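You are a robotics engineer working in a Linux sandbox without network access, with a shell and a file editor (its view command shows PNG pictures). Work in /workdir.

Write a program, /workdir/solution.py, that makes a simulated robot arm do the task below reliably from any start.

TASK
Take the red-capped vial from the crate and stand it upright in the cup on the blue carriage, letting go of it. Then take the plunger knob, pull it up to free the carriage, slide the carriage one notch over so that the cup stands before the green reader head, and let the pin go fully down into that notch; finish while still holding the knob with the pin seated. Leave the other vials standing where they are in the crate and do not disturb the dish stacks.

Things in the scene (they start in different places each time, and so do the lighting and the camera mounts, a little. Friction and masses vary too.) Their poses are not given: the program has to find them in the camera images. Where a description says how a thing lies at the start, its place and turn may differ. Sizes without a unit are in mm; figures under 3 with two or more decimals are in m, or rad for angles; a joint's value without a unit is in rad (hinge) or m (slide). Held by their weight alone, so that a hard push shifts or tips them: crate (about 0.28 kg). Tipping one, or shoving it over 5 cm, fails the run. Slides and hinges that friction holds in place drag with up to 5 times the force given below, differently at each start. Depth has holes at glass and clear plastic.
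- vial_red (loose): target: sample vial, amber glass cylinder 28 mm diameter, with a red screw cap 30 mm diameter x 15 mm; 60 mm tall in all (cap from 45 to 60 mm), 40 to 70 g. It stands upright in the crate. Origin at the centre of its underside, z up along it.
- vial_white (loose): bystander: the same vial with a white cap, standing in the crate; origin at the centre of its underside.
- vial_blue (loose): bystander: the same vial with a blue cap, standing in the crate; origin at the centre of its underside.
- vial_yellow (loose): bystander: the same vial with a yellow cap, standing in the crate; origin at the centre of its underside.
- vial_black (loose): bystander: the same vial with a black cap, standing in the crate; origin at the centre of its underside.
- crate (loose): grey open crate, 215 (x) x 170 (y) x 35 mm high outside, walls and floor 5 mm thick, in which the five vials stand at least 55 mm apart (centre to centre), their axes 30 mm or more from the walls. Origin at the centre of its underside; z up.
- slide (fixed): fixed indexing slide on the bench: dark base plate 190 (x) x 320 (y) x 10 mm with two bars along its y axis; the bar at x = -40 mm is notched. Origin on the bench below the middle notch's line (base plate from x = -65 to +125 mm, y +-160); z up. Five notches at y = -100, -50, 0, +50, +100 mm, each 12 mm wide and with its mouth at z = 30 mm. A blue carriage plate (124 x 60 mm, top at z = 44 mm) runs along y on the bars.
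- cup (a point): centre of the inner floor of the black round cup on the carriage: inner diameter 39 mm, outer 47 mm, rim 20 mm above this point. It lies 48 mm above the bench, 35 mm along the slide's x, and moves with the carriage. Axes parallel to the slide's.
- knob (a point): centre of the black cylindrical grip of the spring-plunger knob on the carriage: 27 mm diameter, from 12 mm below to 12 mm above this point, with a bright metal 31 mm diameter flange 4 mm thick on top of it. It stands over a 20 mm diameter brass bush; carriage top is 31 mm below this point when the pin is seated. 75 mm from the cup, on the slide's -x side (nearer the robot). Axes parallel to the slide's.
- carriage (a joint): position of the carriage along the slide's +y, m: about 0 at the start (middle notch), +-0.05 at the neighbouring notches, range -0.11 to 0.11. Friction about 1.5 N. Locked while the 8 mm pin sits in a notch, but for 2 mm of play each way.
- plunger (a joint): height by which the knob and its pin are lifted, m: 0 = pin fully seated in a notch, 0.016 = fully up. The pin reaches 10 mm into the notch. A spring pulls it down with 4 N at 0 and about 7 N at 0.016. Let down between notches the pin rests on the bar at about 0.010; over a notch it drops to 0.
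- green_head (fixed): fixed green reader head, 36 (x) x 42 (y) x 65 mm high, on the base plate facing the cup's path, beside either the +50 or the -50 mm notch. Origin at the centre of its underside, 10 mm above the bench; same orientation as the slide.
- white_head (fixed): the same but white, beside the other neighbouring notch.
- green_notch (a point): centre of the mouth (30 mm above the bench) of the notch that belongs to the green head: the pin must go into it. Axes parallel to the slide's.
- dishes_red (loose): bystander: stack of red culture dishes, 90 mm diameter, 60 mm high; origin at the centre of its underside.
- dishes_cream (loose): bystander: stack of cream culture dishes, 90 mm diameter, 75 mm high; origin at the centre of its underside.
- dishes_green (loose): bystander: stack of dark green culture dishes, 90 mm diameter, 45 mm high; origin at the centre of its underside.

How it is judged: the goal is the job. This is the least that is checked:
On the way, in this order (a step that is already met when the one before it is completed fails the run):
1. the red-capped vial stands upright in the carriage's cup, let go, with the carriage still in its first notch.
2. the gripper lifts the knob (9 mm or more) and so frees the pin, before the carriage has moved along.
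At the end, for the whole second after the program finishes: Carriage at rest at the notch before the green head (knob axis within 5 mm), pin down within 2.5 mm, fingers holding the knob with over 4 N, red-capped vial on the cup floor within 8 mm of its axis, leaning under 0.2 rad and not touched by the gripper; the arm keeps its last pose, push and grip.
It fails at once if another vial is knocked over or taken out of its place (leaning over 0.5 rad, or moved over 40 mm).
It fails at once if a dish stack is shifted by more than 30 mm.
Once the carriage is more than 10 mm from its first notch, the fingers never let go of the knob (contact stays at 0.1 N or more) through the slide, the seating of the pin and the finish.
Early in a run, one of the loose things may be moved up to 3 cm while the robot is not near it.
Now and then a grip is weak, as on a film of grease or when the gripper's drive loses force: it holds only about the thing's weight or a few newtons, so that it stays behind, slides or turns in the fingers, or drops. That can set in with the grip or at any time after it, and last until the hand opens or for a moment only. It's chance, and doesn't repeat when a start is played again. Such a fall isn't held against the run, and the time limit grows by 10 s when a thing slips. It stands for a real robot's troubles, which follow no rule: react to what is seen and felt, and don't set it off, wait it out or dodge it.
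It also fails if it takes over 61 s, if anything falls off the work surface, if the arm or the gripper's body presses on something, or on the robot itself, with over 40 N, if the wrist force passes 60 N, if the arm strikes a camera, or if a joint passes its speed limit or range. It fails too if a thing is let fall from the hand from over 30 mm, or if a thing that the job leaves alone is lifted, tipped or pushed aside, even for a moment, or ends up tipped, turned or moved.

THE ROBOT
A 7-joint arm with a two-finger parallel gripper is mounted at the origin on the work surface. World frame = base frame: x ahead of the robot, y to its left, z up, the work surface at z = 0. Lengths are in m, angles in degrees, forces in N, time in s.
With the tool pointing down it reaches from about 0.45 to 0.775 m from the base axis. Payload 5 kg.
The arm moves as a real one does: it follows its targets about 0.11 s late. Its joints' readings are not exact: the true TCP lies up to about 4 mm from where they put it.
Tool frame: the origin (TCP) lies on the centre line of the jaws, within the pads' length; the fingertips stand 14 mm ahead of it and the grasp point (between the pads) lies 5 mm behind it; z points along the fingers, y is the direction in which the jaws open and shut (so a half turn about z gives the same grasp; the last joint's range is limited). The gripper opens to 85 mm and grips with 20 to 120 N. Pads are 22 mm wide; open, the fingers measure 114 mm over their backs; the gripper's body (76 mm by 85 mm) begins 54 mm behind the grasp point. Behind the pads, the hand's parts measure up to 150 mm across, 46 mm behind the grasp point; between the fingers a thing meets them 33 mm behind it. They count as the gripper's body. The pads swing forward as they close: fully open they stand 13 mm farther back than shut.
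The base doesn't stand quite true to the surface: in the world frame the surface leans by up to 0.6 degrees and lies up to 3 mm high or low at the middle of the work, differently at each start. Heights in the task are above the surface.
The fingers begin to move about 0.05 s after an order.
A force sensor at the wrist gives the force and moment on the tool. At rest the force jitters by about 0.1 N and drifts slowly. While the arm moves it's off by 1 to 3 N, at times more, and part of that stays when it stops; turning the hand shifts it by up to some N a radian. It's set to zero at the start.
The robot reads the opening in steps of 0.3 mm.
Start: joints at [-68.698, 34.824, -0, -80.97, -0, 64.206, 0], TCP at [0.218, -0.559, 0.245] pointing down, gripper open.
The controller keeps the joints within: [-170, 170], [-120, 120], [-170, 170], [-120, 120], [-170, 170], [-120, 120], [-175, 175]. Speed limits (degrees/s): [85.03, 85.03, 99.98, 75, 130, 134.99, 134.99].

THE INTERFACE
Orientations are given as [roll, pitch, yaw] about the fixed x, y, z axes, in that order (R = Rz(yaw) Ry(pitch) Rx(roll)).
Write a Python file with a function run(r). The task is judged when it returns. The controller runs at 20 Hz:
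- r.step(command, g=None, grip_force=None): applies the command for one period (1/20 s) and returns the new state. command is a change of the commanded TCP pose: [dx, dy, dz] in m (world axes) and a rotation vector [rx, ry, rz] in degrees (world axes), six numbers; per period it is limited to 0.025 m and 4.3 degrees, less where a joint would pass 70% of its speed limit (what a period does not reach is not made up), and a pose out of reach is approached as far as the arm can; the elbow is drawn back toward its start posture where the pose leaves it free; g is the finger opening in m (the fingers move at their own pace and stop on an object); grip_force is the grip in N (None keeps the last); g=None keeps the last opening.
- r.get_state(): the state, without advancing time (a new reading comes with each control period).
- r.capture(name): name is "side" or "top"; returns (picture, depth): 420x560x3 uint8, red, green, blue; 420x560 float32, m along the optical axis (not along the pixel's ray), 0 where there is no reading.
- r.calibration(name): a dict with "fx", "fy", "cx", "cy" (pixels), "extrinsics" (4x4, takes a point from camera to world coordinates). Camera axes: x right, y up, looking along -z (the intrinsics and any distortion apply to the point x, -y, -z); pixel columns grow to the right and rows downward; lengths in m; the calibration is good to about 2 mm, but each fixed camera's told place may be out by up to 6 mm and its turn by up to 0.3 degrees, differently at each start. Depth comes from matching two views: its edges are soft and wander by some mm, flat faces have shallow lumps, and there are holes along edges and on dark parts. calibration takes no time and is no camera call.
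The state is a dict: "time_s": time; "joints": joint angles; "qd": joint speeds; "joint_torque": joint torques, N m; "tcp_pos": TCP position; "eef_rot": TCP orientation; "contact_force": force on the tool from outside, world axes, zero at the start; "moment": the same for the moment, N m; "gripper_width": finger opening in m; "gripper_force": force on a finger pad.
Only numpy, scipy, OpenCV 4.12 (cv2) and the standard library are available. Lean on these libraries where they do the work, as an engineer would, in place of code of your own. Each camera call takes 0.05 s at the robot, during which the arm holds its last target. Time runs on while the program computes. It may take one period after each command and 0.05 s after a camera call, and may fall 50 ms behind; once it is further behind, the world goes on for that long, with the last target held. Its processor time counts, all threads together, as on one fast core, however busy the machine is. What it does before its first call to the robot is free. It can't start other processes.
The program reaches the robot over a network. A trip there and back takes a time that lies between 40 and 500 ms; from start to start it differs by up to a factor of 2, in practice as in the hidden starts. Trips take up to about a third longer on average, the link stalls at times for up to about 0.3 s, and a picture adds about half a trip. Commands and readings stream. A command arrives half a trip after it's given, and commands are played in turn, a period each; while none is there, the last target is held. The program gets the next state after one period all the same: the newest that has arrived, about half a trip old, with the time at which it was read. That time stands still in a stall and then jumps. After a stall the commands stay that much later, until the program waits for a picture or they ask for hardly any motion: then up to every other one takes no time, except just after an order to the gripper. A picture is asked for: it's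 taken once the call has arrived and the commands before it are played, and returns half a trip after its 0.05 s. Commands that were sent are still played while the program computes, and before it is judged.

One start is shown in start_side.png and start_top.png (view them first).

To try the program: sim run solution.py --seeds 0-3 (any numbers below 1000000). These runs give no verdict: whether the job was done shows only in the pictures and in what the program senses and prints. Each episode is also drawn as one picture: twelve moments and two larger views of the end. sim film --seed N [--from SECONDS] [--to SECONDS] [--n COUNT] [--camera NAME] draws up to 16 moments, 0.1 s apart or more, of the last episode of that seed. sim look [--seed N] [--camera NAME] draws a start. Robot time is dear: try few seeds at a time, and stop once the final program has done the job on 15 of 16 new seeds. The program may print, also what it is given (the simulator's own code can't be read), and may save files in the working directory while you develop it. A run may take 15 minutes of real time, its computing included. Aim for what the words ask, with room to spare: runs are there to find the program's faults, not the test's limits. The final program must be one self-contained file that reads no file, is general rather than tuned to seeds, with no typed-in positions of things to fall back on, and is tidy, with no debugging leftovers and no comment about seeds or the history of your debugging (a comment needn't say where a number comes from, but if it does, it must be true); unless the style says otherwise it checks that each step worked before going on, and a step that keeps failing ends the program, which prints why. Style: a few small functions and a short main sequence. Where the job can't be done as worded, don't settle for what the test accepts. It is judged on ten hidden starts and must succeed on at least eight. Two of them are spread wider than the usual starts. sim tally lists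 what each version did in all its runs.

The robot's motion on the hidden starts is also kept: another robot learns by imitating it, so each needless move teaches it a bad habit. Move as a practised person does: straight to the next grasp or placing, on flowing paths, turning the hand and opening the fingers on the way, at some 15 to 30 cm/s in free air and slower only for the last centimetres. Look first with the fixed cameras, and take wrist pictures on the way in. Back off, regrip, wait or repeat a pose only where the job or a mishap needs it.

View /workdir/start_side.png

View /workdir/start_top.png

```bash
cd /workdir; ls -la; sim --help; sim run --help; sim look --help; sim film --help; nproc; python3 -c "import matplotlib; print('mpl')"
```

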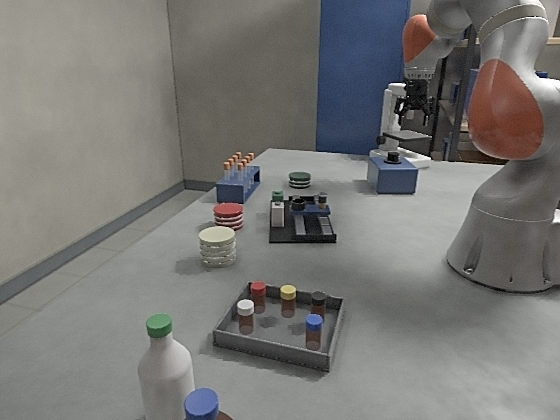

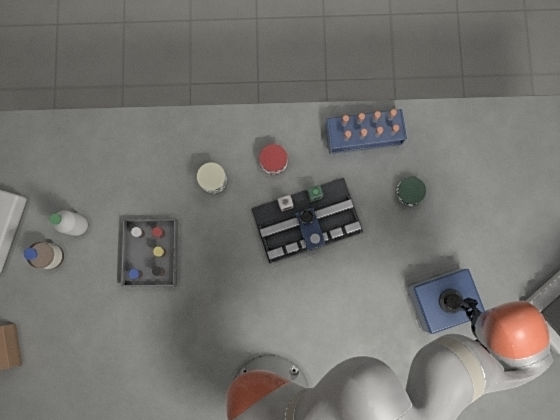

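```text
total 624
drwxr-xr-x  3 agent agent   4096 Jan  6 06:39 .
drwxr-xr-x 23 root  root    4096 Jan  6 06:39 ..
drwxr-xr-x  2 agent agent   4096 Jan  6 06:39 pics
-rw-r--r--  1 agent agent 323802 Jan  1  1970 start_side.png
-rw-r--r--  1 agent agent 297370 Jan  1  1970 start_top.png
usage: sim [-h] {run,look,film,tally} ...

positional arguments:
  {run,look,film,tally}

options:
  -h, --help            show this help message and exit
usage: sim run [-h] [--seeds SEEDS] [--film] program

positional arguments:
  program

options:
  -h, --help     show this help message and exit
  --seeds SEEDS
  --film
usage: sim look [-h] [--seed SEED] [--camera CAMERA]

options:
  -h, --help       show this help message and exit
  --seed SEED
  --camera CAMERA
usage: sim film [-h] [--seed SEED] [--from START] [--to STOP] [--n N]
                [--camera CAMERA]

options:
  -h, --help       show this help message and exit
  --seed SEED
  --from START
  --to STOP
  --n N
  --camera CAMERA
4
Traceback (most recent call last):
  File "<string>", line 1, in <module>
    import matplotlib; print('mpl')
    ^^^^^^^^^^^^^^^^^
ModuleNotFoundError: No module named 'matplotlib'
```

```bash
cd /workdir; mkdir -p data; cat > grab.py <<'E'
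import numpy as np, pickle, time, os
def run(r):
    d={}
    s=r.get_state(); print(s)
    for n in ("top","side"):
        d[n]=[]
        for i in range(3):
            d[n].append(r.capture(n)); print(r.get_state()["time_s"])
        d[n+"_cal"]=r.calibration(n); print(d[n+"_cal"])
    d["s"]=s
    k=len(os.listdir("data"))
    pickle.dump(d,open("data/g%d_%d.pkl"%(k,int(abs(d["top_cal"]["extrinsics"][0][3])*1e6)),"wb"))
E
time sim run grab.py --seeds 0-5; ls data pics
```

```text
seed 0: ran (2.22 s)
  peaks (forces smoothed over 0.04 s; joint_speed as a share of its limit): {'wrist_N': 0.03, 'joint_speed': 0.0}
  printed:
    {'time_s': 0.0, 'joints': array([-6.86993581e+01,  3.48234286e+01,  3.30352875e-03, -8.09697128e+01,
            4.53595732e-07,  6.42011848e+01,  3.24104975e-03]), 'qd': array([-0.04119569, -0.04037619, -0.02918656, -0.02548137,  0.02044166,
            0.07720435,  0.01505317]), 'joint_torque': array([-1.27640977e-01, -5.81845895e+01, -4.63779140e-01,  2.39572535e+01,
           -6.45042741e-01, -6.67220267e-03,  2.87880003e-02]), 'tcp_pos': array([ 0.21799327, -0.55901673,  0.2453353 ]), 'eef_rot': array([-1.79998113e+02, -5.67382336e-03, -6.86998877e+01]), 'contact_force': array([0., 0., 0.]), 'moment': array([-0.00136607, -0.00088362, -0.00205479]), 'gripper_force': 0.0, 'gripper_width': 0.08552599999999999}
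    0.1167
    0.275
    0.425
    {'fx': 545.6008231901308, 'fy': 545.6008231901308, 'cx': 280.4379202162804, 'cy': 203.62704468805535, 'extrinsics': array([[-0.00731214,  0.98683403, -0.16157084,  0.32108748],
           [-0.99996063, -0.00802808, -0.00377871, -0.07137316],
           [-0.00502606,  0.16153685,  0.98685388,  1.76570728],
           [ 0.        ,  0.        ,  0.        ,  1.        ]])}
    0.575
    0.7333
    0.8833
    {'fx': 385.13120209611776, 'fy': 385.13120209611776, 'cx': 282.1200757844106, 'cy': 205.61362111005, 'extrinsics': array([[-0.95054531,  0.12770928, -0.28311473,  0.26932346],
           [-0.310154  , -0.34225273,  0.88694282,  0.97241373],
           [ 0.01637404,  0.93088851,  0.36493627,  0.49763835],
           [ 0.        ,  0.        ,  0.        ,  1.        ]])}
seed 1: ran (1.97 s)
  peaks (forces smoothed over 0.04 s; joint_speed as a share of its limit): {'wrist_N': 0.03, 'joint_speed': 0.0}
  printed:
    {'time_s': 0.0, 'joints': array([-6.86972789e+01,  3.48253360e+01,  3.92240527e-04, -8.09717929e+01,
            5.89112352e-04,  6.42066991e+01, -8.69468208e-04]), 'qd': array([-0.03727765, -0.00613572,  0.04511631,  0.02396598,  0.02828934,
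            0.04815395,  0.00633289]), 'joint_torque': array([ 4.47860498e-01, -5.82498345e+01, -1.79229052e-01,  2.39547733e+01,
           -5.91976891e-01,  1.28775507e-02,  2.83422904e-02]), 'tcp_pos': array([ 0.21797217, -0.55897348,  0.24530225]), 'eef_rot': array([-1.79999246e+02,  3.82788957e-03, -6.86963438e+01]), 'contact_force': array([0., 0., 0.]), 'moment': array([ 0.00202768, -0.00463924,  0.00137257]), 'gripper_force': 0.0, 'gripper_width': 0.08552599999999999}
    0.0917
    0.2083
    0.3167
    {'fx': 545.6008231901308, 'fy': 545.6008231901308, 'cx': 280.4379202162804, 'cy': 203.62704468805535, 'extrinsics': array([[-1.99590304e-02,  9.87081346e-01, -1.58971865e-01,
             3.18063328e-01],
           [-9.99788963e-01, -2.04785602e-02, -1.63039173e-03,
            -4.99941403e-02],
           [-4.86484417e-03,  1.58905775e-01,  9.87281767e-01,
             1.78630573e+00],
           [ 0.00000000e+00,  0.00000000e+00,  0.00000000e+00,
             1.00000000e+00]])}
    0.425
    0.5417
    0.65
    {'fx': 385.13120209611776, 'fy': 385.13120209611776, 'cx': 282.1200757844106, 'cy': 205.61362111005, 'extrinsics': array([[-0.95640257,  0.09678113, -0.27554953,  0.27298455],
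           [-0.29178005, -0.35731788,  0.88723635,  0.98977303],
           [-0.01259104,  0.92895498,  0.36997854,  0.50555268],
           [ 0.        ,  0.        ,  0.        ,  1.        ]])}
seed 2: ran (1.97 s)
  peaks (forces smoothed over 0.04 s; joint_speed as a share of its limit): {'wrist_N': 0.03, 'joint_speed': 0.0}
  printed:
    {'time_s': 0.0, 'joints': array([-6.86944692e+01,  3.48254102e+01,  1.72930955e-03, -8.09699110e+01,
           -1.68418669e-03,  6.42083737e+01,  5.05477470e-04]), 'qd': array([ 0.02549929, -0.00794381,  0.03335411, -0.0800823 ,  0.01327333,
           -0.01860957,  0.00802702]), 'joint_torque': array([-2.62076945e-01, -5.81637984e+01, -5.58823443e-01,  2.39656798e+01,
           -6.42394560e-01, -6.09874975e-03, -4.85219342e-03]), 'tcp_pos': array([ 0.21800461, -0.55896791,  0.2453133 ]), 'eef_rot': array([ 1.79999471e+02,  3.69497067e-03, -6.86928222e+01]), 'contact_force': array([0., 0., 0.]), 'moment': array([ 0.00051066,  0.00266417, -0.00145101]), 'gripper_force': 0.0, 'gripper_width': 0.08552599999999999}
    0.0917
    0.2083
    0.3167
    {'fx': 545.6008231901308, 'fy': 545.6008231901308, 'cx': 280.4379202162804, 'cy': 203.62704468805535, 'extrinsics': array([[ 0.01442755,  0.98579664, -0.16732253,  0.31155658],
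           [-0.99982251,  0.01625071,  0.00953192, -0.04643002],
           [ 0.01211565,  0.16715531,  0.98585613,  1.7884318 ],
           [ 0.        ,  0.        ,  0.        ,  1.        ]])}
    0.4333
    0.5417
    0.6583
    {'fx': 385.13120209611776, 'fy': 385.13120209611776, 'cx': 282.1200757844106, 'cy': 205.61362111005, 'extrinsics': array([[-9.49742272e-01,  1.19775549e-01, -2.89211748e-01,
             2.64153822e-01],
           [-3.13032892e-01, -3.63872988e-01,  8.77272396e-01,
             9.89763563e-01],
           [-1.60560208e-04,  9.23715468e-01,  3.83079245e-01,
             5.31445491e-01],
           [ 0.00000000e+00,  0.00000000e+00,  0.00000000e+00,
             1.00000000e+00]])}
seed 3: ran (1.97 s)
  peaks (forces smoothed over 0.04 s; joint_speed as a share of its limit): {'wrist_N': 0.03, 'joint_speed': 0.0}
  printed:
    {'time_s': 0.0, 'joints': array([-6.86964893e+01,  3.48250286e+01, -3.56672818e-04, -8.09701470e+01,
            3.39364711e-03,  6.42055964e+01,  1.16358273e-03]), 'qd': array([ 0.00389818,  0.03905367, -0.0109537 , -0.02457951, -0.00047881,
           -0.01986505,  0.00692294]), 'joint_torque': array([-5.87460893e-01, -5.83831855e+01, -7.18088046e-01,  2.38382138e+01,
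           -6.56666871e-01,  3.10856012e-02,  3.48554920e-02]), 'tcp_pos': array([ 0.21799181, -0.55898654,  0.24531581]), 'eef_rot': array([-1.79997148e+02,  7.72153181e-04, -6.86994224e+01]), 'contact_force': array([0., 0., 0.]), 'moment': array([-0.00134951, -0.00187606, -0.00286883]), 'gripper_force': 0.0, 'gripper_width': 0.08552599999999999}
    0.0917
    0.2083
    0.3167
    {'fx': 545.6008231901308, 'fy': 545.6008231901308, 'cx': 280.4379202162804, 'cy': 203.62704468805535, 'extrinsics': array([[ 0.02322965,  0.98777537, -0.15414347,  0.30998458],
           [-0.99971757,  0.02217784, -0.00853989, -0.0559636 ],
           [-0.00501693,  0.15429831,  0.98801157,  1.78528095],
           [ 0.        ,  0.        ,  0.        ,  1.        ]])}
    0.425
    0.5417
    0.65
    {'fx': 385.13120209611776, 'fy': 385.13120209611776, 'cx': 282.1200757844106, 'cy': 205.61362111005, 'extrinsics': array([[-9.52982728e-01,  1.01339837e-01, -2.85576886e-01,
             2.43939904e-01],
           [-3.03024465e-01, -3.19656879e-01,  8.97772607e-01,
             9.97617208e-01],
           [-3.06486815e-04,  9.42098571e-01,  3.35335934e-01,
             4.87144991e-01],
           [ 0.00000000e+00,  0.00000000e+00,  0.00000000e+00,
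             1.00000000e+00]])}
seed 4: ran (1.98 s)
  peaks (forces smoothed over 0.04 s; joint_speed as a share of its limit): {'wrist_N': 0.02, 'joint_speed': 0.0}
  printed:
    {'time_s': 0.0, 'joints': array([-6.86967900e+01,  3.48254211e+01,  1.14044688e-03, -8.09684765e+01,
            1.01039066e-03,  6.42054649e+01, -3.34752481e-03]), 'qd': array([-0.01493501, -0.01140449, -0.02512105,  0.02843249,  0.02908265,
            0.02166328, -0.00746344]), 'joint_torque': array([ 3.48842633e-01, -5.83753412e+01, -2.71889660e-01,  2.38944516e+01,
           -6.30044694e-01,  4.97491804e-02, -1.26337364e-02]), 'tcp_pos': array([ 0.21799732, -0.55899863,  0.2453222 ]), 'eef_rot': array([-1.79998439e+02, -6.37643614e-04, -6.86929459e+01]), 'contact_force': array([0., 0., 0.]), 'moment': array([ 0.00532861, -0.00382723,  0.00572232]), 'gripper_force': 0.0, 'gripper_width': 0.08552599999999999}
    0.1
    0.2083
    0.325
    {'fx': 545.6008231901308, 'fy': 545.6008231901308, 'cx': 280.4379202162804, 'cy': 203.62704468805535, 'extrinsics': array([[ 0.011827  ,  0.98665238, -0.16241059,  0.31484739],
           [-0.99990863,  0.01060627, -0.00838134, -0.06091841],
           [-0.0065469 ,  0.16249488,  0.98668767,  1.79216162],
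           [ 0.        ,  0.        ,  0.        ,  1.        ]])}
    0.4333
    0.55
    0.6667
    {'fx': 385.13120209611776, 'fy': 385.13120209611776, 'cx': 282.1200757844106, 'cy': 205.61362111005, 'extrinsics': array([[-0.96151   ,  0.11447388, -0.24978842,  0.28750077],
           [-0.27452055, -0.36149387,  0.8910447 ,  0.96327229],
           [ 0.01170436,  0.92532044,  0.3790054 ,  0.52113225],
           [ 0.        ,  0.        ,  0.        ,  1.        ]])}
seed 5: ran (2.23 s)
  peaks (forces smoothed over 0.04 s; joint_speed as a share of its limit): {'wrist_N': 0.06, 'joint_speed': 0.0}
  printed:
    {'time_s': 0.0, 'joints': array([-6.86963308e+01,  3.48232098e+01,  5.97158989e-04, -8.09733329e+01,
            1.41604630e-03,  6.42028399e+01, -3.97431019e-03]), 'qd': array([-0.03458699, -0.03793993,  0.01716591,  0.02736211,  0.01090781,
           -0.03975755, -0.03023779]), 'joint_torque': array([-1.68306643e-01, -5.81176510e+01, -4.90972854e-01,  2.39545695e+01,
           -6.60809142e-01, -2.00718370e-02,  4.16219932e-02]), 'tcp_pos': array([ 0.21799078, -0.55897817,  0.24531483]), 'eef_rot': array([-1.79998384e+02, -6.17499460e-04, -6.86924826e+01]), 'contact_force': array([0., 0., 0.]), 'moment': array([-0.00045033,  0.00120539,  0.00193225]), 'gripper_force': 0.0, 'gripper_width': 0.08552599999999999}
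    0.125
    0.275
    0.4333
    {'fx': 545.6008231901308, 'fy': 545.6008231901308, 'cx': 280.4379202162804, 'cy': 203.62704468805535, 'extrinsics': array([[-1.60777494e-02,  9.87173155e-01, -1.58841647e-01,
             3.13557205e-01],
           [-9.99869253e-01, -1.55991822e-02,  4.25929486e-03,
            -5.43815448e-02],
           [ 1.72686175e-03,  1.58889359e-01,  9.87294885e-01,
             1.77441610e+00],
           [ 0.00000000e+00,  0.00000000e+00,  0.00000000e+00,
             1.00000000e+00]])}
    0.5833
    0.7417
    0.8917
    {'fx': 385.13120209611776, 'fy': 385.13120209611776, 'cx': 282.1200757844106, 'cy': 205.61362111005, 'extrinsics': array([[-0.95406973,  0.08237875, -0.28803592,  0.25192763],
           [-0.29824081, -0.35213291,  0.88716111,  0.98177912],
           [-0.0283437 ,  0.93231763,  0.36052806,  0.51716441],
           [ 0.        ,  0.        ,  0.        ,  1.        ]])}
6 run
data:
g0_318063.pkl
g1_321087.pkl
g2_311556.pkl
g3_309984.pkl
g4_314847.pkl
g5_313557.pkl

pics:

real	0m12.433s
user	0m0.032s
sys	0m0.007s
```

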